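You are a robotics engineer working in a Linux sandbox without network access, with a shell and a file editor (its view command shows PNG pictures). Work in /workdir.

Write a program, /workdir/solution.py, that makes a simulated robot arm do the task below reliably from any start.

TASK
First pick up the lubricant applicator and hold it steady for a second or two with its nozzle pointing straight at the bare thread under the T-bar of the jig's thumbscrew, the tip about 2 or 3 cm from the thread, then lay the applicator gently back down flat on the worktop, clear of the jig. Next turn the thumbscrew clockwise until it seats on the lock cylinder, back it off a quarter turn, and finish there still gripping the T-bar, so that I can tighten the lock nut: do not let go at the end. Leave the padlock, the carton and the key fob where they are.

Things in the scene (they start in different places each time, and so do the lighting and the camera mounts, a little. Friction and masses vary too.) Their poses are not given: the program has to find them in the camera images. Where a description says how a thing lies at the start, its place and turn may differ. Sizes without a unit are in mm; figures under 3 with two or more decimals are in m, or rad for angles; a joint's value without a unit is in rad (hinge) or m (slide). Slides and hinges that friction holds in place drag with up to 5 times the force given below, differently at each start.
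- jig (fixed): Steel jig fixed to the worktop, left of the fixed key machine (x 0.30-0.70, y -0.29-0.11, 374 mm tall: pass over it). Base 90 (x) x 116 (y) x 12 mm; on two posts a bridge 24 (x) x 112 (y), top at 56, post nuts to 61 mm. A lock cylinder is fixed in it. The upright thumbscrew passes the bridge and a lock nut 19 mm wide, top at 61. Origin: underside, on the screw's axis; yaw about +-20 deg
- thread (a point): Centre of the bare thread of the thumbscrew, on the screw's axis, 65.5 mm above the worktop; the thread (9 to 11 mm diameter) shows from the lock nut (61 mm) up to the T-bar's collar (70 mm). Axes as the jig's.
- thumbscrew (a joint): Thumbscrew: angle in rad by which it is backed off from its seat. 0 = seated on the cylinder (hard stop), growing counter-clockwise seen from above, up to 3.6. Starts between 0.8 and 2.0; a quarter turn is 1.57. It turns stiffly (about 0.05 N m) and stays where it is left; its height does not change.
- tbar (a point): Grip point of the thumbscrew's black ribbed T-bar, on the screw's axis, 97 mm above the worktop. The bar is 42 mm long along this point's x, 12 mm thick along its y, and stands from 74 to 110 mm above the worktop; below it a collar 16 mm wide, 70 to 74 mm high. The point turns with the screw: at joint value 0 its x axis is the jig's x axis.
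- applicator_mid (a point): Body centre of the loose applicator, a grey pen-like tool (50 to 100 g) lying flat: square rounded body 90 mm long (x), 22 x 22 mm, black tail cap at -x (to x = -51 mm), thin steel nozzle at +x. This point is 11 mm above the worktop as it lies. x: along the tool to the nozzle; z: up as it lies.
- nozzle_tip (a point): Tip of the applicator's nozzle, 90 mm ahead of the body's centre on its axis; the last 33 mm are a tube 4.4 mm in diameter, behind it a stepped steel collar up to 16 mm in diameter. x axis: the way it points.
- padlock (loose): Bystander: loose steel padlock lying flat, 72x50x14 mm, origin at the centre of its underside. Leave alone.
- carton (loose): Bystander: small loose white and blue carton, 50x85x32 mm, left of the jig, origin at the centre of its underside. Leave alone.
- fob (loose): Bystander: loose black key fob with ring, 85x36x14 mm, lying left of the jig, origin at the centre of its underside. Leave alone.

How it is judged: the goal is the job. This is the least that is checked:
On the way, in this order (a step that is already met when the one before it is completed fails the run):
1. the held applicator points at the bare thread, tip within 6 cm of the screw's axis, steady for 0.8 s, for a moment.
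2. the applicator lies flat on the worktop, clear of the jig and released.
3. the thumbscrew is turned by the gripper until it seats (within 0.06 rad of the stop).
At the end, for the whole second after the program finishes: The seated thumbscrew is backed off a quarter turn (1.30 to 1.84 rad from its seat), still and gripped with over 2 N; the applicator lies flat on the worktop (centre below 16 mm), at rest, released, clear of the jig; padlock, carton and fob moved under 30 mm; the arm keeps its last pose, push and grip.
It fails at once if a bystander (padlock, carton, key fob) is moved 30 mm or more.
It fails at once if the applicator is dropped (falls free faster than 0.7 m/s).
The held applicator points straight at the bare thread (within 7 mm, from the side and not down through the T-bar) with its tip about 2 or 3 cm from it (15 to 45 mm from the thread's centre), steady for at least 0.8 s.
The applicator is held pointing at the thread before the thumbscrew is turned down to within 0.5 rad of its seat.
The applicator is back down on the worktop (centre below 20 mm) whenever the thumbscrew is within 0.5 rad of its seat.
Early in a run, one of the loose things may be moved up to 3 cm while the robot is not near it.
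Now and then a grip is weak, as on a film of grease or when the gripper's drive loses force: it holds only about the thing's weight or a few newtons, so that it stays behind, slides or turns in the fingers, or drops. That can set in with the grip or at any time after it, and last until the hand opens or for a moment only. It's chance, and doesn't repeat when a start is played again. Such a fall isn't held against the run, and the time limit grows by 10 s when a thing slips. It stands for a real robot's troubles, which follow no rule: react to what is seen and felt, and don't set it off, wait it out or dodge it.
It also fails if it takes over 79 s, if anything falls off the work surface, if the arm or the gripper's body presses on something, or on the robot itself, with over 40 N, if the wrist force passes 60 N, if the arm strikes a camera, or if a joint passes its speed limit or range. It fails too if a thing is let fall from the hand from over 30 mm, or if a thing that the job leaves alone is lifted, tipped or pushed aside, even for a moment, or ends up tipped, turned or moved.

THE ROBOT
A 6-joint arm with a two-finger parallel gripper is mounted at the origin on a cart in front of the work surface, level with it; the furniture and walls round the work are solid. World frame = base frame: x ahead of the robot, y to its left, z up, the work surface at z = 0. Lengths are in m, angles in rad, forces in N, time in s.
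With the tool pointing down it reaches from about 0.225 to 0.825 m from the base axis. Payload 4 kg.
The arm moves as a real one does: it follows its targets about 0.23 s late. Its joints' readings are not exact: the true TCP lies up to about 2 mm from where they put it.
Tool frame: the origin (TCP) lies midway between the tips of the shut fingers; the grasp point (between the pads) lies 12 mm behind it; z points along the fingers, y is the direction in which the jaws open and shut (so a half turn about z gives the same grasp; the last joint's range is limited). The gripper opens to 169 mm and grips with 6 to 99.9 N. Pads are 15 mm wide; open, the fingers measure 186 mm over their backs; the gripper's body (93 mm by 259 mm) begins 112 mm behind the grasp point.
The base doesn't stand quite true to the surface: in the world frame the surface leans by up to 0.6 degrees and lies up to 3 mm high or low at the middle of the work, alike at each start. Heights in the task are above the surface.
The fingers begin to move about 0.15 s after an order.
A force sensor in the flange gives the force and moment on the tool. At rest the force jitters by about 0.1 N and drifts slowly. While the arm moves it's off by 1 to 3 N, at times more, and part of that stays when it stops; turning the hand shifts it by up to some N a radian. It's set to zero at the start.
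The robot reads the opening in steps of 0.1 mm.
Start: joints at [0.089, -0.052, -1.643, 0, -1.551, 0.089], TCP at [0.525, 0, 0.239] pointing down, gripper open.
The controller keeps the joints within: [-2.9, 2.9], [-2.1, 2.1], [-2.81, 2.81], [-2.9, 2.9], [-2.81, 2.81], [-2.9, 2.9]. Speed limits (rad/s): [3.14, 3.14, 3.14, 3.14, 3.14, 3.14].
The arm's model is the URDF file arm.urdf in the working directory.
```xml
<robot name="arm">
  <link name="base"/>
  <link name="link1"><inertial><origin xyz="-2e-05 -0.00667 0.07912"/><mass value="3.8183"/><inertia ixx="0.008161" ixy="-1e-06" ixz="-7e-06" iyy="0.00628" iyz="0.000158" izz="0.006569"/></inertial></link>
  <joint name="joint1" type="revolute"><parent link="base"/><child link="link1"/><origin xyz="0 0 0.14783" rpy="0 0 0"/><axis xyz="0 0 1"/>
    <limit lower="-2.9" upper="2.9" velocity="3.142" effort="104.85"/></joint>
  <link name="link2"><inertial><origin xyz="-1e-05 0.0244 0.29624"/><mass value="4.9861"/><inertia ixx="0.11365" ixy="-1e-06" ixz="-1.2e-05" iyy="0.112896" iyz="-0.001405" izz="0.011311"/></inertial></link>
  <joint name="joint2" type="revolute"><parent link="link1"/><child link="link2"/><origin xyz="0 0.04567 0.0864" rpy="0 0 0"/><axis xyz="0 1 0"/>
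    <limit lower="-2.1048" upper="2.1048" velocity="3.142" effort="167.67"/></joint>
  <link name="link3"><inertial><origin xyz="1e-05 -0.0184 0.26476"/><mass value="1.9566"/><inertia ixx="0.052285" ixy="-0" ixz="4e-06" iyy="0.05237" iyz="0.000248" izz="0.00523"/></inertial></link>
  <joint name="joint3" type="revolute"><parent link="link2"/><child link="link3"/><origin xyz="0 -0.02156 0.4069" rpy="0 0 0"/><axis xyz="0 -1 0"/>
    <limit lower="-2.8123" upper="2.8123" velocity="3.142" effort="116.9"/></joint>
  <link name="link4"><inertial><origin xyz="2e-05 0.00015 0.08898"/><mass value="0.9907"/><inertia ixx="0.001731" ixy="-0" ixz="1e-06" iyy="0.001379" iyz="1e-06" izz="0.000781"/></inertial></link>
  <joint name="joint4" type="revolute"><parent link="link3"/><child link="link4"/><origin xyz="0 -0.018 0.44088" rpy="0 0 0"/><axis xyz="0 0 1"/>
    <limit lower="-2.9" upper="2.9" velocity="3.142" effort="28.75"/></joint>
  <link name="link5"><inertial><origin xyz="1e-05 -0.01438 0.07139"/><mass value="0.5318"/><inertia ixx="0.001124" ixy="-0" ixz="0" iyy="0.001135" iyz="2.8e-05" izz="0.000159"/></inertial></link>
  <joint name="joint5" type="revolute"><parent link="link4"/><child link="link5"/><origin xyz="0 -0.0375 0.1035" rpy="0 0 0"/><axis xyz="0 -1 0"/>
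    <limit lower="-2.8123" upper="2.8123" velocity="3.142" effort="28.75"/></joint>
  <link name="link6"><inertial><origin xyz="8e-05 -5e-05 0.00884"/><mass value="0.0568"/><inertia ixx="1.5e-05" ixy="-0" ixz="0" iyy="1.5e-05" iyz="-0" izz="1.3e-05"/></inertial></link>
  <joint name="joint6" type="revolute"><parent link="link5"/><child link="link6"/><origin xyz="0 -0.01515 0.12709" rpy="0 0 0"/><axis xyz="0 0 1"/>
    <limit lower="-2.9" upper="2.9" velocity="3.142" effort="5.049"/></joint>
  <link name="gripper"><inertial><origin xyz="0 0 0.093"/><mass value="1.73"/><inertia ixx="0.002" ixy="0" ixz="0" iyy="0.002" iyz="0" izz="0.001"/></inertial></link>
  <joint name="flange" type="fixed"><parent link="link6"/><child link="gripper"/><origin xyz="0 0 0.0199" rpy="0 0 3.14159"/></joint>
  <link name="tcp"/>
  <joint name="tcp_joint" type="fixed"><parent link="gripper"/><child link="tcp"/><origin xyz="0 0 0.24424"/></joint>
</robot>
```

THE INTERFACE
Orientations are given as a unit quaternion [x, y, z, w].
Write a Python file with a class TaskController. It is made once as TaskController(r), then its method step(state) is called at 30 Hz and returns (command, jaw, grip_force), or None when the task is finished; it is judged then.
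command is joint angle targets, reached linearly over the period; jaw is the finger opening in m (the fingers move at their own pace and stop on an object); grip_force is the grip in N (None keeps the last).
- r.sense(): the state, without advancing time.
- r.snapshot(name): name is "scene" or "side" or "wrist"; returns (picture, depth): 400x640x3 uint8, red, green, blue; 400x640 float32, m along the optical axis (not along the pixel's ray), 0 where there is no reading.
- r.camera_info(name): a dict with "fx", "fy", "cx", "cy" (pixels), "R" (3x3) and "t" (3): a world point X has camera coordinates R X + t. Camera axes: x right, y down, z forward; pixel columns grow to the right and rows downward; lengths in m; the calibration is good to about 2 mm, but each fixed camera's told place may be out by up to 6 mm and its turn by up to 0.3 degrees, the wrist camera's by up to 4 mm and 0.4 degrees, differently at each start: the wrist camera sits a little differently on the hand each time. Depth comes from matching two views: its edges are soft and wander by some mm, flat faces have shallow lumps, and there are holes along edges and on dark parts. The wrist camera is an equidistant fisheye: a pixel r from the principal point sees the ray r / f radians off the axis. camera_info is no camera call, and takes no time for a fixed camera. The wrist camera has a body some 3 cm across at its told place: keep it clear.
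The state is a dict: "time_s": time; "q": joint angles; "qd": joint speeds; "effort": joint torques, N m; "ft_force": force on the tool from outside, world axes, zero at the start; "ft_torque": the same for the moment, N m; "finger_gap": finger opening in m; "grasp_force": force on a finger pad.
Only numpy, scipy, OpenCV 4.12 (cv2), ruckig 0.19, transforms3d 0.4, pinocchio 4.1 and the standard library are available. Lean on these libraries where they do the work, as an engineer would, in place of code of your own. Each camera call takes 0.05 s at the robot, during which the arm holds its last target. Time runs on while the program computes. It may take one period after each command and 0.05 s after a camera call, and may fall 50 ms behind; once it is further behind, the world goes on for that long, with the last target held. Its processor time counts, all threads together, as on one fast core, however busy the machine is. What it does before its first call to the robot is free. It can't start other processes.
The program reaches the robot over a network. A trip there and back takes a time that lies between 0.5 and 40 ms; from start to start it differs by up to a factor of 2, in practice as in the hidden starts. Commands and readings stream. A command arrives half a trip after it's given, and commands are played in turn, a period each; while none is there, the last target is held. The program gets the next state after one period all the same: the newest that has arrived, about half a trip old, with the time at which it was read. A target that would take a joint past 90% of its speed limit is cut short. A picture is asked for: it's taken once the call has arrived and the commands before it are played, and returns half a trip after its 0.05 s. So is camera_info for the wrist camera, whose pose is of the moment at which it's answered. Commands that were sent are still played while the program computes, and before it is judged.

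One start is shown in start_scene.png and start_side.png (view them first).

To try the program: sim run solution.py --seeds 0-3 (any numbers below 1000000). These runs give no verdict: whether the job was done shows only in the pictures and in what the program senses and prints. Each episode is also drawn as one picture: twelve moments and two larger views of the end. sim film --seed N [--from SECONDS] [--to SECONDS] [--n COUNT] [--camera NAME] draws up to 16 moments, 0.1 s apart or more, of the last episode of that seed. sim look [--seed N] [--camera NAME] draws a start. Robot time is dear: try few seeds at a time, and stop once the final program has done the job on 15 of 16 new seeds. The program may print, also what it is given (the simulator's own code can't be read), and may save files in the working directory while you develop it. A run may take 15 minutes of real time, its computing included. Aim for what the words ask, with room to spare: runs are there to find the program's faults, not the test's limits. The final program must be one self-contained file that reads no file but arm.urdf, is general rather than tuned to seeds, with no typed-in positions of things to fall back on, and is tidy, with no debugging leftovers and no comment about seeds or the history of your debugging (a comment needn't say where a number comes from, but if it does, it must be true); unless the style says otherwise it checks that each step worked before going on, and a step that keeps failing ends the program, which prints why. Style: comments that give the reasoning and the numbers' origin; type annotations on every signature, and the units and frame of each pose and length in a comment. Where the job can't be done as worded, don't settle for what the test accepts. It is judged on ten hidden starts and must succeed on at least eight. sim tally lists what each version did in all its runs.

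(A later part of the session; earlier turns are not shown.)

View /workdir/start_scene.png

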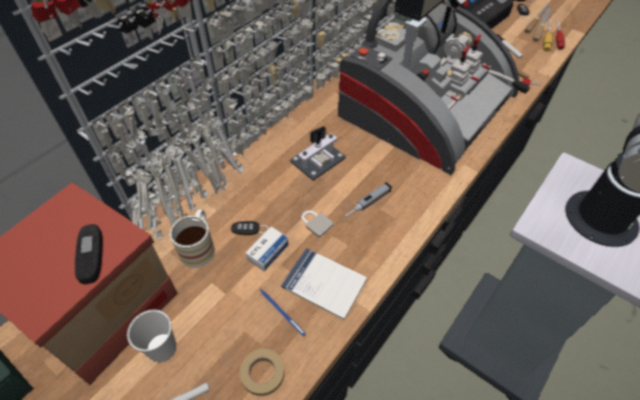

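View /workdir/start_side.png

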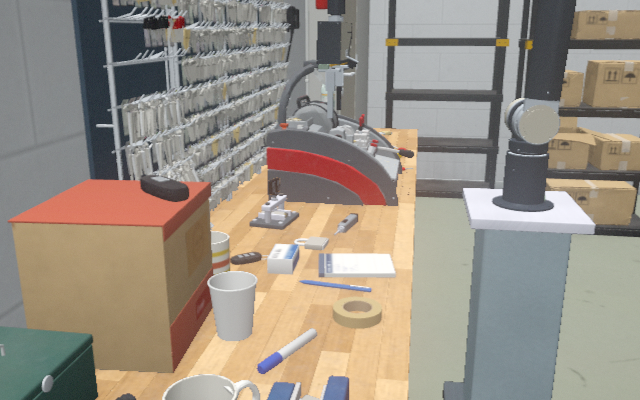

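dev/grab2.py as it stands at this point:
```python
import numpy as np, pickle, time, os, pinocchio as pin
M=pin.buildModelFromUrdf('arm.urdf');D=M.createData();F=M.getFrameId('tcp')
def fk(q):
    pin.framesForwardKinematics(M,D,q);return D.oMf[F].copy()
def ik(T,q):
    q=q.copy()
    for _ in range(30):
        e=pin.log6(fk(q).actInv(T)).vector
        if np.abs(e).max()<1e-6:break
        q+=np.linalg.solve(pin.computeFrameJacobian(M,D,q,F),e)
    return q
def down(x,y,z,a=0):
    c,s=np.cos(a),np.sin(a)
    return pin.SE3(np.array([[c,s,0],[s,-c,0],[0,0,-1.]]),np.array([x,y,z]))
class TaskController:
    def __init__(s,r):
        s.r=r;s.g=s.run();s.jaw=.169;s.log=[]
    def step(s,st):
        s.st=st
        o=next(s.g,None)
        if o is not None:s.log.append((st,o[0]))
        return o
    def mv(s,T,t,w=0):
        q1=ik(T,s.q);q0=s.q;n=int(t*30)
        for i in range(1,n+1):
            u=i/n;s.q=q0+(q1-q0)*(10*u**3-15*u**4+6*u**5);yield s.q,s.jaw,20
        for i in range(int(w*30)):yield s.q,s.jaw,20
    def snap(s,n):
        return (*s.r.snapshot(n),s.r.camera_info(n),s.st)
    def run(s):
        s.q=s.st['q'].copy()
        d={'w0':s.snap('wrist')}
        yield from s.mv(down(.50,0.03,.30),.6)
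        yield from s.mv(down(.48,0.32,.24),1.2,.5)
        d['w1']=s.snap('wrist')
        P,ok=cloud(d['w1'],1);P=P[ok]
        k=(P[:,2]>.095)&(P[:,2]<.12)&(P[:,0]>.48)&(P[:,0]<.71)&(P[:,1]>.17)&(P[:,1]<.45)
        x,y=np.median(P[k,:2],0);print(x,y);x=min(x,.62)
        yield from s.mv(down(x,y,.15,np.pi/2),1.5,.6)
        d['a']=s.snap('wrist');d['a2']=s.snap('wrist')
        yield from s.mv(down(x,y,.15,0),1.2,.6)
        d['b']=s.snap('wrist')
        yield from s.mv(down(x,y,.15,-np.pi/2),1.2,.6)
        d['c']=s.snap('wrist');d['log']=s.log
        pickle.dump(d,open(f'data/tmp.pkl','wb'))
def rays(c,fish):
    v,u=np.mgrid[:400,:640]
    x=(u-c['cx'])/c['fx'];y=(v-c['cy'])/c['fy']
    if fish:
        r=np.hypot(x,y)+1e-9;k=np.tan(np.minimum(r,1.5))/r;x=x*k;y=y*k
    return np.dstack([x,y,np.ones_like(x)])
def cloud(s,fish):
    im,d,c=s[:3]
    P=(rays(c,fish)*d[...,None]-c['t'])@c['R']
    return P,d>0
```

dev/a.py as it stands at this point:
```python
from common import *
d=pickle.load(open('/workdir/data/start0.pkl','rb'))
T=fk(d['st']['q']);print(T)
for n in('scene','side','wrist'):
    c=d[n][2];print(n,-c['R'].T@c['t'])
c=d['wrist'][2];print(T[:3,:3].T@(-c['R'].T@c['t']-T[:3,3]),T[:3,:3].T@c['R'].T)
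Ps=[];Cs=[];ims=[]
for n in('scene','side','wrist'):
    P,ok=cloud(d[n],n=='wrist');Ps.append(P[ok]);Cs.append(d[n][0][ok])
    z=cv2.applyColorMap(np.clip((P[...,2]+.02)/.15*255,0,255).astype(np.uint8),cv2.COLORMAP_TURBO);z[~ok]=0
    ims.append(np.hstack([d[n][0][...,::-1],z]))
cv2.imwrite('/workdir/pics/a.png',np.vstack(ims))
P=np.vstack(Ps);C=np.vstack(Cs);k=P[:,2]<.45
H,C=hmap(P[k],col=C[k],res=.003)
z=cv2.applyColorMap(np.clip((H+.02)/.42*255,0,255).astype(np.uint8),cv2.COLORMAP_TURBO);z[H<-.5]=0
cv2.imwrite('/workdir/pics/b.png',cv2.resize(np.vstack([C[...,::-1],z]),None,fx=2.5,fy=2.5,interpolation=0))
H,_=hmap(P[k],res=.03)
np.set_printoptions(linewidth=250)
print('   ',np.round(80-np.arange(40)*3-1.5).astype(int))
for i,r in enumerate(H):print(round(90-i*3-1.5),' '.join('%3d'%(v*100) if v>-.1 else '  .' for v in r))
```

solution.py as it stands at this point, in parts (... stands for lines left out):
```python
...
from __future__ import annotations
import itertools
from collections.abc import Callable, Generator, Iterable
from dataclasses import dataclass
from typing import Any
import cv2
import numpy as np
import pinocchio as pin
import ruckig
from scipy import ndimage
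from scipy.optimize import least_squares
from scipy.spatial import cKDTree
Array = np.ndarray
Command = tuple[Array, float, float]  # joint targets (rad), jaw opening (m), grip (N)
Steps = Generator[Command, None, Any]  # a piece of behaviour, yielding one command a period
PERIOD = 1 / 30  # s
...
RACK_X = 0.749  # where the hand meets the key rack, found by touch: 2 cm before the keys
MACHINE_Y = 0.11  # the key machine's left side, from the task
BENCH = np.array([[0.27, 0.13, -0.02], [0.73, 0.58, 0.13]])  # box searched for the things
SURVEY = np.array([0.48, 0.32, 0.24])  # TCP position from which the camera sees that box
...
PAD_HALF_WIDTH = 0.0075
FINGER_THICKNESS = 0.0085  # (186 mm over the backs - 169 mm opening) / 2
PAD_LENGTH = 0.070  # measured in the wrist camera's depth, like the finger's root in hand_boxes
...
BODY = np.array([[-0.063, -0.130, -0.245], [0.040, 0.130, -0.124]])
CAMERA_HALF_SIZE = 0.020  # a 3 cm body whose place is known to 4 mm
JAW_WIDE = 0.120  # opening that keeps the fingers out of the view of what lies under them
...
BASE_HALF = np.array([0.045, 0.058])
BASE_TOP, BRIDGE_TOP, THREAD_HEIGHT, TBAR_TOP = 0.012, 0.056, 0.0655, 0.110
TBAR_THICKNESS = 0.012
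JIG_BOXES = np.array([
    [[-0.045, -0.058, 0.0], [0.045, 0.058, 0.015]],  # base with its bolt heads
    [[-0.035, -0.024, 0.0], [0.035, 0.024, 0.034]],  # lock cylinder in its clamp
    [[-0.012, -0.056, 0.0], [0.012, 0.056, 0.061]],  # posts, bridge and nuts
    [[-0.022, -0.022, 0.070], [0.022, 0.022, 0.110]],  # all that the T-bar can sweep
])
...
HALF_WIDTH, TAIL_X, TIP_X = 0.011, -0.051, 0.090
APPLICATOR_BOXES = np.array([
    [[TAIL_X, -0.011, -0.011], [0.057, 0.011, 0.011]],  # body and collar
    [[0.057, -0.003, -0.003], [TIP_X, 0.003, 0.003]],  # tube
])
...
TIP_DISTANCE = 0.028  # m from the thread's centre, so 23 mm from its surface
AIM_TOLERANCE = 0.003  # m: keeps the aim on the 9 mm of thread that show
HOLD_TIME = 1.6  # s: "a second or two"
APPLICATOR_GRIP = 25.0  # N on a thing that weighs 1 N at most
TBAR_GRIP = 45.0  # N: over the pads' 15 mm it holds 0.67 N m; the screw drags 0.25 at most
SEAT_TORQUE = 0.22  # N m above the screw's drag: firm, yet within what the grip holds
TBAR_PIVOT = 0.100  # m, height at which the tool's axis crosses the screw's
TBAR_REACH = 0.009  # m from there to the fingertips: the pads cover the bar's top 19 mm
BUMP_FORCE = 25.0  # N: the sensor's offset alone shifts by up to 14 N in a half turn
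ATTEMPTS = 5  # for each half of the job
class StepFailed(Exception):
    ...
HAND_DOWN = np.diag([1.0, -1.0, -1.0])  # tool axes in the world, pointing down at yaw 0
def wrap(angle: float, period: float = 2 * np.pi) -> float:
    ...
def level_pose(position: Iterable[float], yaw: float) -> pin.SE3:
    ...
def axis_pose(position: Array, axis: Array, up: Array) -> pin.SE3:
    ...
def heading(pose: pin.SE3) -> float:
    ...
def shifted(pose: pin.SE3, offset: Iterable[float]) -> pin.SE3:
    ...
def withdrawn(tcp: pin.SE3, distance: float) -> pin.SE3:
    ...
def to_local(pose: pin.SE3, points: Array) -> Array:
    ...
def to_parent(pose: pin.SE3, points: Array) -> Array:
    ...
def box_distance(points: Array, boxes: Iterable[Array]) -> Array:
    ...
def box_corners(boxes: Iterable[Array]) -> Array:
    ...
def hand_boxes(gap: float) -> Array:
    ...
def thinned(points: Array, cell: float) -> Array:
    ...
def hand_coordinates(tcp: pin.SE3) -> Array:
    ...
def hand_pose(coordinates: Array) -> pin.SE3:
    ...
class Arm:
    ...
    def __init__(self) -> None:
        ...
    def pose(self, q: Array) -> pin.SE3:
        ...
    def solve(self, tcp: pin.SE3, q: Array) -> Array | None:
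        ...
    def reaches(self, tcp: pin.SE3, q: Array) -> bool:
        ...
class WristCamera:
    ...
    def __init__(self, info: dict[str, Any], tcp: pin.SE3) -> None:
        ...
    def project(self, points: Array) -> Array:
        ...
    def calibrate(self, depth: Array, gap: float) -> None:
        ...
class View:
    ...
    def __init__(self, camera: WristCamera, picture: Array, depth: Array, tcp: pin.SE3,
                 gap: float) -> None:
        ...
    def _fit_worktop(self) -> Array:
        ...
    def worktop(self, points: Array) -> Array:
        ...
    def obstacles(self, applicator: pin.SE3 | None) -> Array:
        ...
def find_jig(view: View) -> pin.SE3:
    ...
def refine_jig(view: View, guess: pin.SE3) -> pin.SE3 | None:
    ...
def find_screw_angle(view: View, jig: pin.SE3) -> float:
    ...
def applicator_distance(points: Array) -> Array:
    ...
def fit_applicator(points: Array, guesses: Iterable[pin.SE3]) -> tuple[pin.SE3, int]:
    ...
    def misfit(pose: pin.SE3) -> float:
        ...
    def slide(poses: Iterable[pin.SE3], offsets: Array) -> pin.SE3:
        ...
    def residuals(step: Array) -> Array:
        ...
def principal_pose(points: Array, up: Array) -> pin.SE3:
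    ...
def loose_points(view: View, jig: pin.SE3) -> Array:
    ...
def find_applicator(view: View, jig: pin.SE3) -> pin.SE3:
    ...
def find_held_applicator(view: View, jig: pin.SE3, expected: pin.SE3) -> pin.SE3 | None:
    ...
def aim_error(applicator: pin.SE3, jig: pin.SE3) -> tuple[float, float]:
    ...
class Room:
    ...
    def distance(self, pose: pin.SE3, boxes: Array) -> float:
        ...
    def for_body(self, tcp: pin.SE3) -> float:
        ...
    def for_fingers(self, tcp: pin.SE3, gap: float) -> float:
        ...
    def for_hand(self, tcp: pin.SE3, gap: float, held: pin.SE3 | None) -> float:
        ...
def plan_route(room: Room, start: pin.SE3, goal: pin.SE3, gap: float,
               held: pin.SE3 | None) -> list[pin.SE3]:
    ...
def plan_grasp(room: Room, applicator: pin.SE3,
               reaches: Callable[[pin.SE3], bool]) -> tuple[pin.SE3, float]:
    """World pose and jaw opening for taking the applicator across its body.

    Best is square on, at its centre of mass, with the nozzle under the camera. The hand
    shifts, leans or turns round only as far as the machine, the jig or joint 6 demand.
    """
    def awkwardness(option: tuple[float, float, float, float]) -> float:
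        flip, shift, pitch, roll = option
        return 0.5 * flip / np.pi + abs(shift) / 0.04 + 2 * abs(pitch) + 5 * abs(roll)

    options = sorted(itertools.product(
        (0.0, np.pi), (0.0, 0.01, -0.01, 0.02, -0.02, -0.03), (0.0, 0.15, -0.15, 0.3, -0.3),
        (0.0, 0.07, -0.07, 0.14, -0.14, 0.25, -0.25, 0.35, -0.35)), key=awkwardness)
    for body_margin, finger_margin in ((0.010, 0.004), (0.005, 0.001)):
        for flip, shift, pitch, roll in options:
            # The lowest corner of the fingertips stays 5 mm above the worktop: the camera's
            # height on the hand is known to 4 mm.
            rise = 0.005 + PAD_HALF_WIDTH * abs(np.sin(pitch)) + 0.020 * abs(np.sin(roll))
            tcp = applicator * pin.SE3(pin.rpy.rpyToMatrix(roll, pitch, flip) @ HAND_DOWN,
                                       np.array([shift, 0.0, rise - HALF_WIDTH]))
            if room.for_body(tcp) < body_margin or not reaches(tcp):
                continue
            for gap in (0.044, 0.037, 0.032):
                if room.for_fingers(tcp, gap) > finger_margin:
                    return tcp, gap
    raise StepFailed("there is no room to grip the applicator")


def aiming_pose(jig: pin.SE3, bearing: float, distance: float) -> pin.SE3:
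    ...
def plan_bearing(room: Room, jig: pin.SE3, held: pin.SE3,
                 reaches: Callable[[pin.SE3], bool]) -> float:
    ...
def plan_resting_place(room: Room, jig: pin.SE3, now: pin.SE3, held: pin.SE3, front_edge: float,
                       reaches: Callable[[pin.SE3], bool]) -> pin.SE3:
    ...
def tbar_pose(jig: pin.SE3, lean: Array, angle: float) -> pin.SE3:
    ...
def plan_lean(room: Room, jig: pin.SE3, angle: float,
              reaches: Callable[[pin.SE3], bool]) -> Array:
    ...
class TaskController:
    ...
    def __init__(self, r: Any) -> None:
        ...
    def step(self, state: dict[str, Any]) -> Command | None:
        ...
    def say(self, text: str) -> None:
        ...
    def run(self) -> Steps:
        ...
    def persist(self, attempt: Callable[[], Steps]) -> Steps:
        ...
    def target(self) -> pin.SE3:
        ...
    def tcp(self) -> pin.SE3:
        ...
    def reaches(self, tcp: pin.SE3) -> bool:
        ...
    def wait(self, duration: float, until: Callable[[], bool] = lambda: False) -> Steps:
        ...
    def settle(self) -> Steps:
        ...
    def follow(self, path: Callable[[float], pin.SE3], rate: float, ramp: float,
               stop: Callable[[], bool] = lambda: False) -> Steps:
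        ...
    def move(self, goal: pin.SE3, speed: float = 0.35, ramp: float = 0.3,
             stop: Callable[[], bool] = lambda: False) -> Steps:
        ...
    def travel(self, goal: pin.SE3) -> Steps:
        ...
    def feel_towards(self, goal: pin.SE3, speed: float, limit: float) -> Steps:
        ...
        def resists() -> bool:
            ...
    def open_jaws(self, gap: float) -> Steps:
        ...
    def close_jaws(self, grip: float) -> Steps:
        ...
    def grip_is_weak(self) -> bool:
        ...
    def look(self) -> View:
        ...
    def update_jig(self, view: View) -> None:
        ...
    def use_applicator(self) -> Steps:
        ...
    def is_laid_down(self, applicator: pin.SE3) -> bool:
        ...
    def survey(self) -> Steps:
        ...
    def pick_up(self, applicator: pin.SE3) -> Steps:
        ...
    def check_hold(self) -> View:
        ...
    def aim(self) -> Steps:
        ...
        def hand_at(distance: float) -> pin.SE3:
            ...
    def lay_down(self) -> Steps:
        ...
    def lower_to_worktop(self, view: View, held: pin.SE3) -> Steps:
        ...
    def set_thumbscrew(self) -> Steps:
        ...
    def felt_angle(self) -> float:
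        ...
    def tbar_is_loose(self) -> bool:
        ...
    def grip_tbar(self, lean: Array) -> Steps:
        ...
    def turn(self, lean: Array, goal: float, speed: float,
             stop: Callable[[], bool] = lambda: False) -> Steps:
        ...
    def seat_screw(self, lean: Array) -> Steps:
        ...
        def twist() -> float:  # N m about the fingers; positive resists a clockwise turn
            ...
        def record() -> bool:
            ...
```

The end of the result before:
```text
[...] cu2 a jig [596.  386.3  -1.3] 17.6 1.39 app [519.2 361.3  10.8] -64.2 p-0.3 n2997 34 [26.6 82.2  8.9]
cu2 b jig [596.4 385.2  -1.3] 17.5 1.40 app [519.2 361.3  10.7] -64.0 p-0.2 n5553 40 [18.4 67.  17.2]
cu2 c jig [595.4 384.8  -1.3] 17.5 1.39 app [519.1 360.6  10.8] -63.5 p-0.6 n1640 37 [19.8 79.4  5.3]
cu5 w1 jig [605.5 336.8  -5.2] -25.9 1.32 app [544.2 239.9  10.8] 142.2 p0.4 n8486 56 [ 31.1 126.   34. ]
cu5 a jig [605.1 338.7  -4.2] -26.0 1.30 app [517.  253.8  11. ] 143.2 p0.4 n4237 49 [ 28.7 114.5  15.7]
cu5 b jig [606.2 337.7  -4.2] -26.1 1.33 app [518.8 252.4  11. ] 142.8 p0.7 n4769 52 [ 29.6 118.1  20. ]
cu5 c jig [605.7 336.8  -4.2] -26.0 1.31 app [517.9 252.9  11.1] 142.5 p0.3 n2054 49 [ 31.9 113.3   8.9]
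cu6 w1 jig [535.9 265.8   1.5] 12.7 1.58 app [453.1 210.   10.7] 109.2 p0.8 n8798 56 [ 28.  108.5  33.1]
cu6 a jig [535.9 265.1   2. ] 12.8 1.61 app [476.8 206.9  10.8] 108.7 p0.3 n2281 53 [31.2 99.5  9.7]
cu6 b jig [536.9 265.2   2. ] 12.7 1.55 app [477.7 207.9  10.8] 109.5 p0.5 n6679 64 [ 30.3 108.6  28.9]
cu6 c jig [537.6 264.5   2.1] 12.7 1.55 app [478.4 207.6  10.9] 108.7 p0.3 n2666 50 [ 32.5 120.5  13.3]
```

```bash
cd /workdir; python3 - <<'E'
s=open('solution.py').read()
s=s.replace("2 * abs(pitch) + 5 * abs(roll)","2 * abs(pitch) + 10 * abs(roll)").replace("(0.0, 0.01, -0.01, 0.02, -0.02, -0.03), (0.0, 0.15, -0.15, 0.3, -0.3),\n        (0.0, 0.07","(0.0, 0.01, -0.01, 0.02, -0.02), (0.0, 0.15, -0.15, 0.3, -0.3, 0.42, -0.42),\n        (0.0, 0.07")
open('solution.py','w').write(s)
E
cat > dev/tail.py <<'E'

import pickle as _p
_Base=TaskController
class _R:
    def __init__(s,r):s.r=r;s.snaps=[];s.info=None
    def sense(s):return s.r.sense()
    def camera_info(s,n):s.info=s.r.camera_info(n);return s.info
    def snapshot(s,n):
        o=s.r.snapshot(n);s.snaps.append((o[0],o[1],s.r.sense()));return o
class TaskController(_Base):
    def __init__(s,r):
        s.rr=_R(r);s.log=[];s.marks=[];super().__init__(s.rr)
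    def say(s,t):
        super().say(t);s.marks.append((s.state['time_s'],t,s.jig.homogeneous.copy(),None if s.held is None else s.held.homogeneous.copy()))
    def dump(s):
        _p.dump(dict(log=s.log,snaps=s.rr.snaps,info=s.rr.info,marks=s.marks),open('data/tmp.pkl','wb'))
    def step(s,st):
        try:o=super().step(st)
        except Exception:
            s.dump();raise
        if o is None:s.dump()
        else:s.log.append((st,o))
        return o
E
cat > dev/go.sh <<'E'
#!/bin/bash
cd /workdir; cat solution.py dev/tail.py $EXTRA > dev/dbg.py
for s in "$@"; do rm -f data/tmp.pkl; sim run dev/dbg.py --seeds $s | grep -v '^1 run'; [ -f data/tmp.pkl ] && mv data/tmp.pkl data/run$s.pkl; done; true
E
chmod +x dev/go.sh; dev/go.sh 7 0
```

```text
seed 7: ran (35.57 s, 0.57 s of it while the program computed)
  peaks (forces smoothed over 0.04 s; joint_speed as a share of its limit): {'wrist_N': 6.79, 'joint_speed': 0.61}
  printed:
      2.9 s  jig at [0.594 0.358], yaw 0.10, screw at 1.03; applicator at [0.396 0.365 0.011], yaw -1.15
     10.8 s  holding the applicator
     16.8 s  held the aim: 0.5 mm off the thread's centre, tip 28 mm from it
     23.1 s  the applicator lies flat on the worktop, clear of the jig
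     28.1 s  gripping the T-bar at 1.04 rad, leaning 0 deg
     31.1 s  seated at -0.032 rad from the jig's x: 0.53 N m against a drag of 0.20
     34.2 s  backed off 1.56 rad, gripping with 45 N
     34.2 s  done: holding the T-bar a quarter turn from its seat
seed 7 drawn, picture: /workdir/pics/film_21_7.png
seed 0: ran (34.84 s, 0.33 s of it while the program computed)
  peaks (forces smoothed over 0.04 s; joint_speed as a share of its limit): {'wrist_N': 16.53, 'joint_speed': 0.55}
  printed:
      2.8 s  jig at [0.657 0.257], yaw -0.14, screw at 1.27; applicator at [0.378 0.25  0.011], yaw -0.15
     11.3 s  holding the applicator
     16.1 s  held the aim: 0.2 mm off the thread's centre, tip 28 mm from it
     22.4 s  the applicator lies flat on the worktop, clear of the jig
     27.4 s  gripping the T-bar at 1.20 rad, leaning 23 deg
     30.4 s  seated at -0.011 rad from the jig's x: 0.44 N m against a drag of 0.20
     33.5 s  backed off 1.56 rad, gripping with 51 N
     33.5 s  done: holding the T-bar a quarter turn from its seat
seed 0 drawn, picture: /workdir/pics/film_22_0.png
```

View /workdir/pics/film_22_0.png

```bash
cd /workdir; cat > dev/tr.py <<'E'
import sys,pickle;sys.path.insert(0,'/workdir')
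from solution import *
np.set_printoptions(linewidth=220,precision=1,suppress=True,floatmode='fixed')
arm=Arm();d=pickle.load(open(f'/workdir/data/run{sys.argv[1]}.pkl','rb'));a,b,k=float(sys.argv[2]),float(sys.argv[3]),int(sys.argv[4])
for st,o in d['log'][::k]:
    if a<=st['time_s']<=b:
        T=arm.pose(st['q']);C=arm.pose(o[0]);y=T.rotation[:,1];yc=C.rotation[:,1]
        print(f"{st['time_s']:.2f} {T.translation*1e3} cz{C.translation[2]*1e3:.1f} a{np.arctan2(y[0],-y[1]):.3f}/{np.arctan2(yc[0],-yc[1]):.3f} roll{np.degrees(np.arcsin(y[2])):.0f} F{st['ft_force']} tw{-T.rotation[:,2]@st['ft_torque']:.2f} gap{st['finger_gap']*1e3:.1f}/{o[1]*1e3:.0f} g{st['grasp_force']:.0f}")
E
cat > dev/sn.py <<'E'
import sys,pickle,cv2,numpy as np
d=pickle.load(open(f'/workdir/data/run{sys.argv[1]}.pkl','rb'));S=d['snaps']
if len(sys.argv)>2:S=[s for s in S if float(sys.argv[2])<=s[2]['time_s']<=float(sys.argv[3])]
ims=[]
for p,z,st in S:
    im=p[20:330,100:520,::-1].copy();cv2.putText(im,f"{st['time_s']:.1f}",(5,20),0,.7,(0,255,255),2);ims.append(im)
while len(ims)%4:ims.append(ims[0]*0)
cv2.imwrite('/workdir/pics/a.png',np.vstack([np.hstack(ims[i:i+4]) for i in range(0,len(ims),4)]))
E
python3 dev/tr.py 0 25.5 34 3; python3 dev/tr.py 7 25.5 34 5; python3 dev/sn.py 0
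```

View /workdir/pics/a.png

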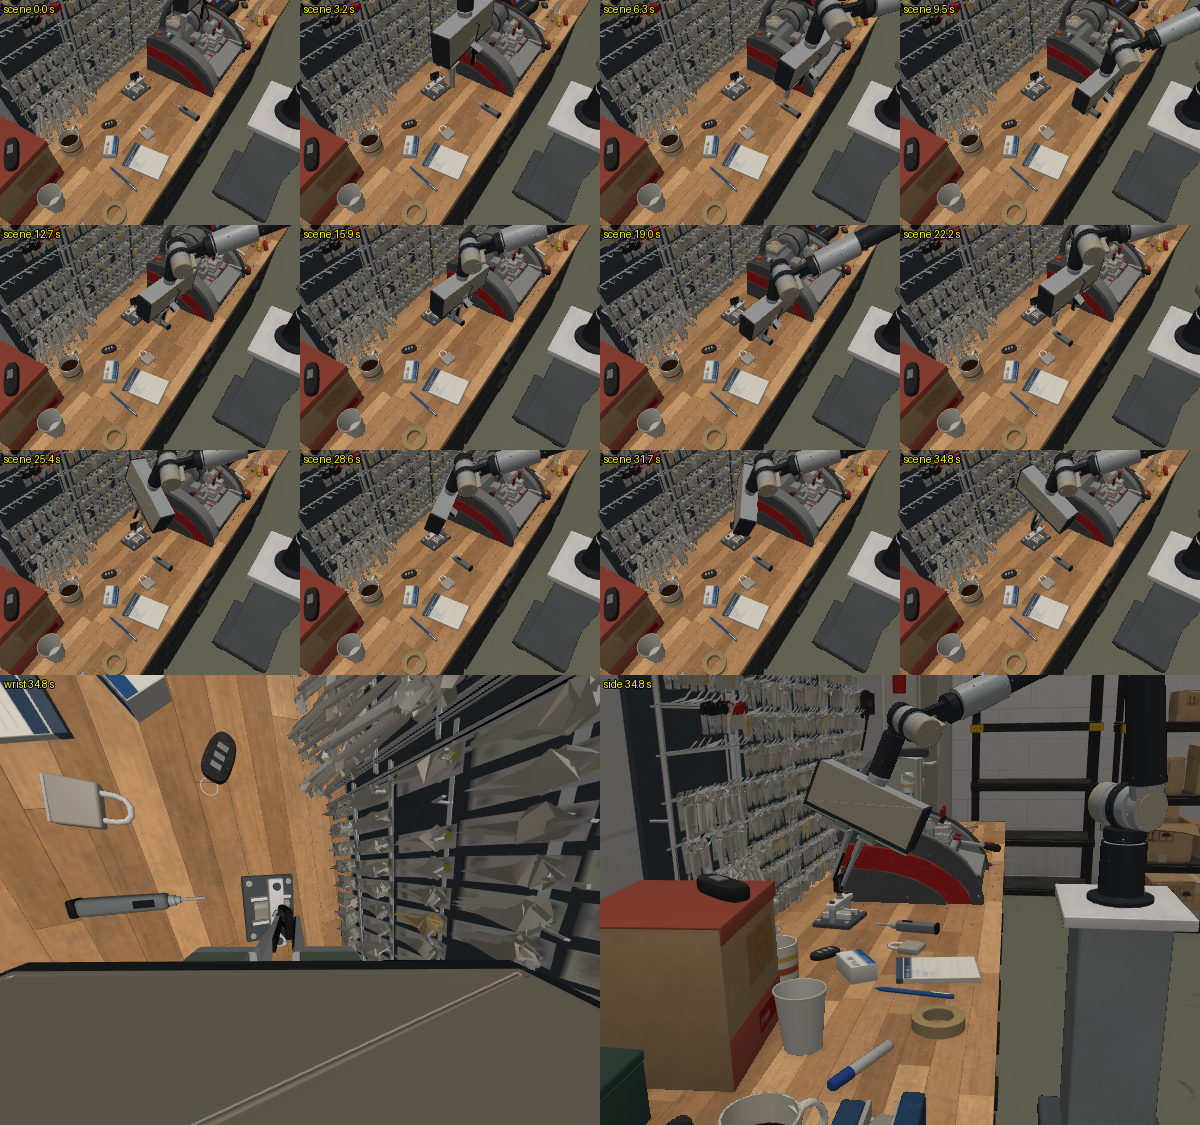

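```text
25.56 [648.1 256.3 117.6] cz113.8 a1.057/1.056 roll21 F[-5.9 -2.2 -2.3] tw0.06 gap36.0/36 g0
25.66 [648.2 256.7 117.0] cz110.2 a1.057/1.056 roll21 F[-6.0 -1.9 -1.9] tw0.06 gap36.0/36 g0
25.76 [649.0 256.8 115.1] cz106.5 a1.057/1.056 roll21 F[-6.1 -1.8 -0.6] tw0.05 gap36.0/36 g0
25.86 [650.2 256.4 112.2] cz102.8 a1.057/1.056 roll21 F[-6.3 -1.8 -2.0] tw0.06 gap36.0/36 g0
25.96 [651.6 256.0 108.8] cz99.1 a1.057/1.056 roll21 F[-5.7 -3.0 -1.4] tw0.06 gap36.0/36 g0
26.06 [653.2 255.6 105.2] cz95.4 a1.057/1.056 roll21 F[-6.5 -2.6 -1.3] tw0.06 gap36.0/36 g0
26.16 [654.8 255.3 101.6] cz91.9 a1.056/1.056 roll21 F[-5.4 -3.5 -3.5] tw0.06 gap36.0/36 g0
26.26 [656.4 255.1  98.0] cz90.0 a1.056/1.056 roll21 F[-6.2 -2.4 -2.6] tw0.06 gap36.0/36 g0
26.36 [657.8 254.9  94.5] cz89.9 a1.056/1.056 roll21 F[-6.1 -3.2 -2.7] tw0.07 gap36.0/36 g0
26.46 [658.8 254.7  92.0] cz89.9 a1.056/1.056 roll21 F[-6.1 -2.7 -2.4] tw0.07 gap36.0/36 g0
26.56 [659.4 254.7  90.8] cz89.9 a1.056/1.056 roll21 F[-6.1 -2.0 -2.4] tw0.06 gap36.0/36 g0
26.66 [659.7 254.7  90.3] cz89.9 a1.056/1.056 roll21 F[-6.4 -2.2 -2.2] tw0.07 gap36.0/36 g0
26.76 [659.8 254.8  90.2] cz89.9 a1.056/1.056 roll21 F[-6.3 -3.0 -2.8] tw0.07 gap36.0/0 g0
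26.86 [659.8 254.8  90.1] cz89.9 a1.056/1.056 roll21 F[-6.5 -2.8 -2.5] tw0.07 gap36.0/0 g0
26.96 [659.8 254.8  90.1] cz89.9 a1.056/1.056 roll21 F[-6.4 -2.8 -2.3] tw0.07 gap33.1/0 g0
27.06 [662.4 253.1  91.0] cz89.9 a1.051/1.056 roll21 F[-3.7 -5.3  6.9] tw0.07 gap16.5/0 g44
27.16 [662.2 253.4  91.0] cz89.9 a1.052/1.056 roll21 F[-3.6 -2.3  3.5] tw0.06 gap16.5/0 g43
27.26 [662.2 253.4  91.1] cz89.9 a1.052/1.056 roll21 F[-3.2 -1.1  3.3] tw0.05 gap16.5/0 g43
27.36 [662.2 253.4  91.1] cz89.9 a1.052/1.056 roll21 F[-3.5 -1.3  3.3] tw0.06 gap16.5/0 g43
27.46 [662.2 253.4  91.1] cz89.9 a1.052/1.043 roll21 F[-3.5 -1.5  3.2] tw0.06 gap16.5/0 g43
27.56 [662.2 253.4  91.0] cz89.9 a1.052/0.999 roll21 F[-3.4 -1.5  3.4] tw0.05 gap16.5/0 g43
27.66 [662.2 253.4  91.0] cz89.9 a1.045/0.921 roll21 F[-3.4 -1.0  3.5] tw0.18 gap16.5/0 g43
27.76 [662.2 253.4  91.1] cz89.9 a1.014/0.823 roll21 F[-3.8 -1.2  4.1] tw0.22 gap16.3/0 g42
27.86 [662.2 253.4  91.1] cz89.9 a0.958/0.723 roll21 F[-3.6 -1.0  5.0] tw0.27 gap16.2/0 g41
27.96 [662.3 253.4  91.2] cz89.9 a0.879/0.623 roll20 F[-4.0 -1.8  7.4] tw0.27 gap16.0/0 g42
28.06 [662.4 253.5  91.3] cz89.9 a0.789/0.523 roll18 F[-2.5 -1.1 10.0] tw0.28 gap15.6/0 g42
28.16 [662.5 253.5  91.4] cz89.9 a0.694/0.423 roll17 F[-2.1 -0.2  9.6] tw0.26 gap15.2/0 g42
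28.26 [662.6 253.5  91.5] cz89.9 a0.595/0.323 roll15 F[-4.1 -0.0 11.2] tw0.23 gap14.9/0 g42
28.36 [662.7 253.5  91.7] cz89.9 a0.496/0.226 roll14 F[-3.5  0.1 12.8] tw0.20 gap14.4/0 g42
28.46 [662.8 253.5  91.8] cz89.9 a0.397/0.155 roll12 F[-3.5 -1.0 11.9] tw0.18 gap13.9/0 g42
28.56 [662.8 253.4  91.8] cz89.9 a0.302/0.117 roll10 F[-2.5 -1.0 12.3] tw0.19 gap13.4/0 g43
28.66 [662.9 253.4  91.9] cz89.9 a0.223/0.109 roll8 F[-0.8  0.4 13.6] tw0.16 gap13.1/0 g43
28.76 [662.8 253.3  91.9] cz89.9 a0.167/0.108 roll6 F[-1.1  0.8 12.4] tw0.15 gap12.7/0 g43
28.86 [662.8 253.3  91.9] cz89.9 a0.137/0.103 roll6 F[-1.4  0.3 11.8] tw0.16 gap12.6/0 g43
28.96 [662.9 253.3  91.9] cz89.9 a0.121/0.091 roll5 F[-0.8  0.1 13.5] tw0.17 gap12.6/0 g43
29.06 [662.9 253.3  91.9] cz89.9 a0.111/0.072 roll5 F[-0.5  0.5 12.2] tw0.15 gap12.4/0 g43
29.16 [662.9 253.3  91.9] cz89.9 a0.100/0.050 roll5 F[ 0.3 -0.9 12.3] tw0.18 gap12.4/0 g43
29.26 [662.9 253.2  91.9] cz89.9 a0.084/0.028 roll4 F[-0.1 -0.0 11.0] tw0.15 gap12.3/0 g44
29.36 [662.8 253.2  91.8] cz89.9 a0.065/0.006 roll4 F[ 0.3  0.1 11.0] tw0.16 gap12.3/0 g44
29.46 [662.8 253.2  91.8] cz89.9 a0.045/-0.016 roll4 F[1.5 0.1 8.7] tw0.18 gap12.2/0 g44
29.56 [662.8 253.2  91.8] cz89.9 a0.024/-0.038 roll3 F[-0.1  0.8 10.8] tw0.19 gap12.1/0 g44
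29.66 [662.8 253.2  91.8] cz89.9 a0.002/-0.060 roll2 F[1.8 0.5 8.2] tw0.17 gap12.1/0 g44
29.76 [662.9 253.2  91.8] cz89.9 a-0.020/-0.082 roll2 F[1.2 1.8 9.7] tw0.17 gap12.0/0 g44
29.86 [662.8 253.2  91.8] cz89.9 a-0.042/-0.104 roll1 F[2.5 1.5 7.6] tw0.19 gap11.8/0 g44
29.96 [662.8 253.1  91.7] cz89.9 a-0.063/-0.126 roll1 F[2.5 1.5 6.5] tw0.22 gap11.8/0 g44
30.06 [662.8 253.1  91.6] cz89.9 a-0.085/-0.148 roll0 F[2.8 0.9 5.6] tw0.21 gap11.8/0 g45
30.16 [662.8 253.1  91.6] cz89.9 a-0.108/-0.170 roll-0 F[4.7 1.5 3.9] tw0.30 gap11.8/0 g45
30.26 [662.8 253.1  91.5] cz89.9 a-0.131/-0.192 roll-1 F[5.5 1.4 3.7] tw0.36 gap11.8/0 g45
30.36 [662.7 253.1  91.5] cz91.5 a-0.153/-0.153 roll-1 F[ 7.4 -0.2  2.2] tw0.44 gap11.8/0 g45
30.46 [662.7 253.1  91.5] cz91.5 a-0.171/-0.153 roll-2 F[ 7.7 -0.5  3.1] tw0.57 gap11.8/0 g46
30.56 [662.8 253.1  91.5] cz89.9 a-0.168/-0.153 roll-2 F[ 7.0 -0.4  3.4] tw0.52 gap11.8/0 g46
30.66 [662.8 253.1  91.5] cz89.9 a-0.162/-0.140 roll-2 F[6.4 0.7 3.8] tw0.33 gap11.8/0 g45
30.76 [662.8 253.1  91.5] cz89.9 a-0.157/-0.095 roll-1 F[5.9 1.3 4.2] tw0.20 gap11.8/0 g45
30.86 [662.8 253.1  91.5] cz89.9 a-0.144/-0.018 roll-1 F[6.3 0.6 3.8] tw0.15 gap11.8/0 g45
30.96 [662.8 253.2  91.5] cz89.9 a-0.113/0.081 roll-0 F[ 5.0 -1.0  4.3] tw-0.01 gap11.8/0 g45
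31.06 [662.8 253.4  91.4] cz89.9 a-0.063/0.181 roll1 F[ 4.2 -2.4  3.7] tw-0.31 gap11.8/0 g45
31.16 [662.8 253.5  91.5] cz89.9 a0.013/0.281 roll3 F[ 3.3 -2.9  3.6] tw-0.54 gap12.0/0 g46
31.26 [662.7 253.6  91.4] cz89.9 a0.101/0.381 roll5 F[ 3.4 -2.7  1.8] tw-0.63 gap12.3/0 g48
31.36 [662.7 253.6  91.4] cz89.9 a0.196/0.481 roll7 F[ 2.3 -3.5  3.0] tw-0.64 gap12.8/0 g49
31.46 [662.8 253.7  91.5] cz89.9 a0.294/0.581 roll9 F[ 0.2 -3.4  9.0] tw-0.60 gap13.2/0 g50
31.56 [662.8 253.8  91.6] cz89.9 a0.392/0.681 roll11 F[ 0.7 -3.3  9.0] tw-0.58 gap13.7/0 g51
31.66 [662.9 253.9  91.7] cz89.9 a0.492/0.781 roll13 F[ 0.3 -1.5 10.6] tw-0.58 gap14.2/0 g52
31.76 [662.9 253.9  91.8] cz89.9 a0.591/0.881 roll15 F[-2.9  0.0 11.7] tw-0.57 gap14.5/0 g52
31.86 [662.8 254.0  91.8] cz89.9 a0.691/0.981 roll17 F[-3.2 -1.2 11.3] tw-0.56 gap14.9/0 g53
31.96 [662.8 254.1  91.8] cz89.9 a0.791/1.081 roll18 F[-4.6 -1.7 10.8] tw-0.52 gap15.2/0 g53
32.06 [662.7 254.2  91.8] cz89.9 a0.890/1.181 roll20 F[-5.0 -1.2 12.8] tw-0.51 gap15.5/0 g54
32.16 [662.7 254.3  91.8] cz89.9 a0.991/1.279 roll21 F[-5.7 -2.3 13.3] tw-0.46 gap15.9/0 g53
32.26 [662.6 254.5  91.9] cz89.9 a1.091/1.358 roll22 F[-6.1 -2.5 11.5] tw-0.46 gap16.0/0 g53
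32.36 [662.4 254.5  91.9] cz89.9 a1.188/1.404 roll22 F[-7.7 -3.3 12.6] tw-0.43 gap16.2/0 g52
32.46 [662.4 254.6  91.9] cz89.9 a1.273/1.418 roll23 F[-8.8 -3.0 14.2] tw-0.38 gap16.2/0 g51
32.56 [662.3 254.7  91.9] cz89.9 a1.336/1.418 roll23 F[-7.6 -4.6 13.7] tw-0.38 gap16.3/0 g51
32.66 [662.2 254.7  91.9] cz89.9 a1.372/1.418 roll23 F[-7.4 -5.2 13.9] tw-0.35 gap16.3/0 g51
32.76 [662.2 254.6  91.9] cz89.9 a1.390/1.418 roll23 F[-8.2 -4.6 15.0] tw-0.36 gap16.3/0 g51
32.86 [662.2 254.6  91.9] cz89.9 a1.398/1.418 roll23 F[-8.7 -4.3 13.8] tw-0.35 gap16.3/0 g50
32.96 [662.2 254.6  91.9] cz89.9 a1.402/1.418 roll23 F[-8.6 -4.5 13.7] tw-0.35 gap16.3/0 g51
33.06 [662.2 254.6  91.9] cz89.9 a1.403/1.418 roll23 F[-9.1 -4.4 14.3] tw-0.36 gap16.3/0 g51
33.16 [662.2 254.6  91.9] cz89.9 a1.404/1.418 roll23 F[-8.6 -4.1 14.2] tw-0.35 gap16.3/0 g51
33.26 [662.2 254.6  91.9] cz89.9 a1.404/1.418 roll23 F[-8.7 -4.3 14.3] tw-0.35 gap16.3/0 g51
33.36 [662.2 254.6  91.9] cz89.9 a1.404/1.418 roll23 F[-8.6 -4.3 14.3] tw-0.36 gap16.3/0 g51
33.46 [662.2 254.6  91.9] cz89.9 a1.404/1.418 roll23 F[-8.7 -4.1 14.4] tw-0.36 gap16.3/0 g51
25.52 [595.5 358.0 153.3] cz124.4 a1.133/1.134 roll0 F[-2.1  1.6  3.3] tw0.03 gap96.6/36 g0
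25.68 [595.8 357.9 137.2] cz120.8 a1.134/1.134 roll0 F[-0.5  1.4  0.6] tw0.02 gap55.0/36 g0
25.85 [595.4 357.5 125.0] cz120.8 a1.134/1.134 roll-0 F[-2.0  1.1 -0.4] tw0.02 gap36.6/36 g0
26.02 [595.6 357.6 122.0] cz120.8 a1.134/1.134 roll0 F[-2.4  1.3 -0.5] tw0.03 gap36.0/36 g0
26.18 [595.7 357.6 121.3] cz120.8 a1.134/1.134 roll0 F[-2.8  1.4 -0.2] tw0.03 gap36.0/36 g0
26.35 [595.6 357.7 121.0] cz116.8 a1.134/1.134 roll0 F[-2.8  1.3  0.1] tw0.03 gap36.0/36 g0
26.52 [595.7 357.7 119.1] cz110.2 a1.134/1.134 roll0 F[-2.0  1.2 -0.2] tw0.03 gap36.0/36 g0
26.68 [595.6 357.7 113.8] cz103.5 a1.134/1.134 roll0 F[-1.3  0.8  0.2] tw0.02 gap36.0/36 g0
26.85 [595.5 357.7 107.5] cz96.8 a1.134/1.134 roll-0 F[-2.2  2.2  0.5] tw0.02 gap36.0/36 g0
27.02 [595.5 357.7 100.9] cz91.3 a1.134/1.134 roll-0 F[-1.9  1.3 -0.2] tw0.02 gap36.0/36 g0
27.18 [595.5 357.6  94.8] cz90.8 a1.134/1.134 roll-0 F[-2.1  0.1 -0.1] tw0.02 gap36.0/36 g0
27.35 [595.5 357.7  91.8] cz90.8 a1.134/1.134 roll-0 F[-1.7  1.1 -0.1] tw0.02 gap36.0/36 g0
27.52 [595.5 357.7  91.1] cz90.8 a1.134/1.134 roll-0 F[-2.1  1.1 -0.3] tw0.03 gap36.0/36 g0
27.68 [595.5 357.7  91.0] cz90.8 a1.134/1.134 roll-0 F[-2.1  0.9 -0.0] tw0.03 gap36.0/0 g0
27.85 [595.9 357.6  90.9] cz90.8 a1.135/1.134 roll0 F[-5.8 -0.2 -1.1] tw0.08 gap12.6/0 g7
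28.02 [596.4 357.4  90.9] cz90.8 a1.133/1.134 roll-0 F[-1.7  1.1  4.0] tw0.19 gap11.8/0 g45
28.18 [596.4 357.4  90.9] cz90.8 a1.133/1.133 roll0 F[-2.0  0.6  4.2] tw0.18 gap11.8/0 g45
28.35 [596.4 357.4  90.9] cz90.8 a1.133/1.077 roll-0 F[-1.5  0.8  4.0] tw0.20 gap11.8/0 g45
28.52 [596.4 357.4  90.9] cz90.8 a1.103/0.934 roll0 F[-1.5  0.7  3.7] tw0.21 gap11.8/0 g45
28.68 [596.4 357.4  90.9] cz90.8 a1.010/0.768 roll0 F[-1.7  0.4  1.1] tw0.21 gap11.8/0 g45
28.85 [596.4 357.4  90.9] cz90.8 a0.866/0.601 roll0 F[-0.7  0.5  2.4] tw0.20 gap11.8/0 g45
29.02 [596.4 357.4  90.9] cz90.8 a0.706/0.443 roll0 F[-0.3 -0.2  2.3] tw0.20 gap11.8/0 g45
29.18 [596.3 357.4  90.9] cz90.8 a0.545/0.358 roll-0 F[ 0.5 -0.3  3.2] tw0.19 gap11.8/0 g45
29.35 [596.3 357.4  90.9] cz90.8 a0.424/0.348 roll-0 F[ 1.0 -0.6  2.9] tw0.19 gap11.8/0 g45
29.52 [596.3 357.4  90.9] cz90.8 a0.369/0.340 roll-0 F[1.3 0.3 3.1] tw0.19 gap11.8/0 g45
29.68 [596.3 357.4  90.9] cz90.8 a0.349/0.312 roll0 F[ 0.6 -0.6  1.6] tw0.20 gap11.8/0 g45
29.85 [596.3 357.4  90.9] cz90.8 a0.327/0.275 roll0 F[ 2.1 -1.4  1.1] tw0.19 gap11.8/0 g45
30.02 [596.3 357.4  90.9] cz90.8 a0.296/0.239 roll0 F[ 3.3 -0.9  0.7] tw0.19 gap11.8/0 g45
30.18 [596.3 357.4  90.9] cz90.8 a0.261/0.202 roll0 F[ 3.2 -0.2  0.5] tw0.19 gap11.8/0 g45
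30.35 [596.2 357.4  90.9] cz90.8 a0.225/0.165 roll0 F[ 3.9 -1.1 -1.1] tw0.19 gap11.8/0 g45
30.52 [596.2 357.4  90.9] cz90.8 a0.189/0.129 roll0 F[ 4.8 -0.4 -0.0] tw0.19 gap11.8/0 g45
30.68 [596.2 357.4  90.9] cz90.8 a0.152/0.092 roll0 F[ 4.4  0.5 -0.4] tw0.19 gap11.8/0 g45
30.85 [596.2 357.4  90.9] cz90.8 a0.115/0.055 roll0 F[ 5.2 -1.4 -0.3] tw0.17 gap11.8/0 g45
31.02 [596.2 357.4  90.9] cz90.8 a0.079/0.019 roll0 F[ 5.0 -1.5 -0.6] tw0.21 gap11.8/0 g45
31.18 [596.2 357.3  90.9] cz90.9 a0.048/0.066 roll0 F[ 5.4 -0.7 -0.9] tw0.80 gap12.0/0 g46
31.35 [596.3 357.4  90.9] cz90.8 a0.055/0.072 roll0 F[ 5.2 -0.4 -0.3] tw0.72 gap12.0/0 g46
31.52 [596.2 357.3  90.9] cz90.8 a0.066/0.146 roll0 F[ 5.2 -0.6 -0.9] tw0.52 gap11.8/0 g45
31.68 [596.2 357.4  90.9] cz90.8 a0.099/0.299 roll0 F[ 5.1 -0.7 -0.5] tw-0.18 gap11.8/0 g45
31.85 [596.2 357.4  90.9] cz90.8 a0.206/0.466 roll0 F[ 4.9 -0.6 -1.1] tw-0.17 gap11.8/0 g45
32.02 [596.2 357.4  90.9] cz90.8 a0.355/0.633 roll0 F[ 4.8 -0.5 -0.6] tw-0.18 gap11.8/0 g45
32.18 [596.2 357.4  90.9] cz90.8 a0.517/0.799 roll0 F[ 4.2  0.5 -1.6] tw-0.17 gap11.8/0 g45
32.35 [596.2 357.4  90.9] cz90.8 a0.683/0.966 roll0 F[ 3.7  0.1 -0.2] tw-0.16 gap11.8/0 g45
32.52 [596.2 357.4  90.9] cz90.8 a0.849/1.133 roll0 F[ 3.1  0.7 -1.3] tw-0.15 gap11.8/0 g45
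32.68 [596.2 357.4  90.9] cz90.8 a1.016/1.299 roll0 F[4.3 0.1 0.0] tw-0.16 gap11.8/0 g45
32.85 [596.2 357.4  90.9] cz90.8 a1.183/1.466 roll0 F[ 3.6 -0.2 -1.4] tw-0.16 gap11.8/0 g45
33.02 [596.2 357.4  90.9] cz90.8 a1.349/1.596 roll0 F[ 3.2  0.6 -0.2] tw-0.16 gap11.8/0 g45
33.18 [596.3 357.4  90.9] cz90.8 a1.497/1.637 roll0 F[ 3.6  0.6 -1.0] tw-0.15 gap11.8/0 g45
33.35 [596.3 357.4  90.9] cz90.8 a1.586/1.637 roll0 F[ 3.4 -0.0 -0.8] tw-0.15 gap11.8/0 g45
33.52 [596.3 357.4  90.9] cz90.8 a1.616/1.637 roll0 F[ 3.2 -0.2 -1.2] tw-0.15 gap11.8/0 g45
33.68 [596.2 357.4  90.9] cz90.8 a1.624/1.637 roll0 F[ 2.9  0.2 -1.3] tw-0.15 gap11.8/0 g45
33.85 [596.3 357.4  90.9] cz90.8 a1.626/1.637 roll0 F[ 3.0 -0.2 -1.1] tw-0.15 gap11.8/0 g45
```

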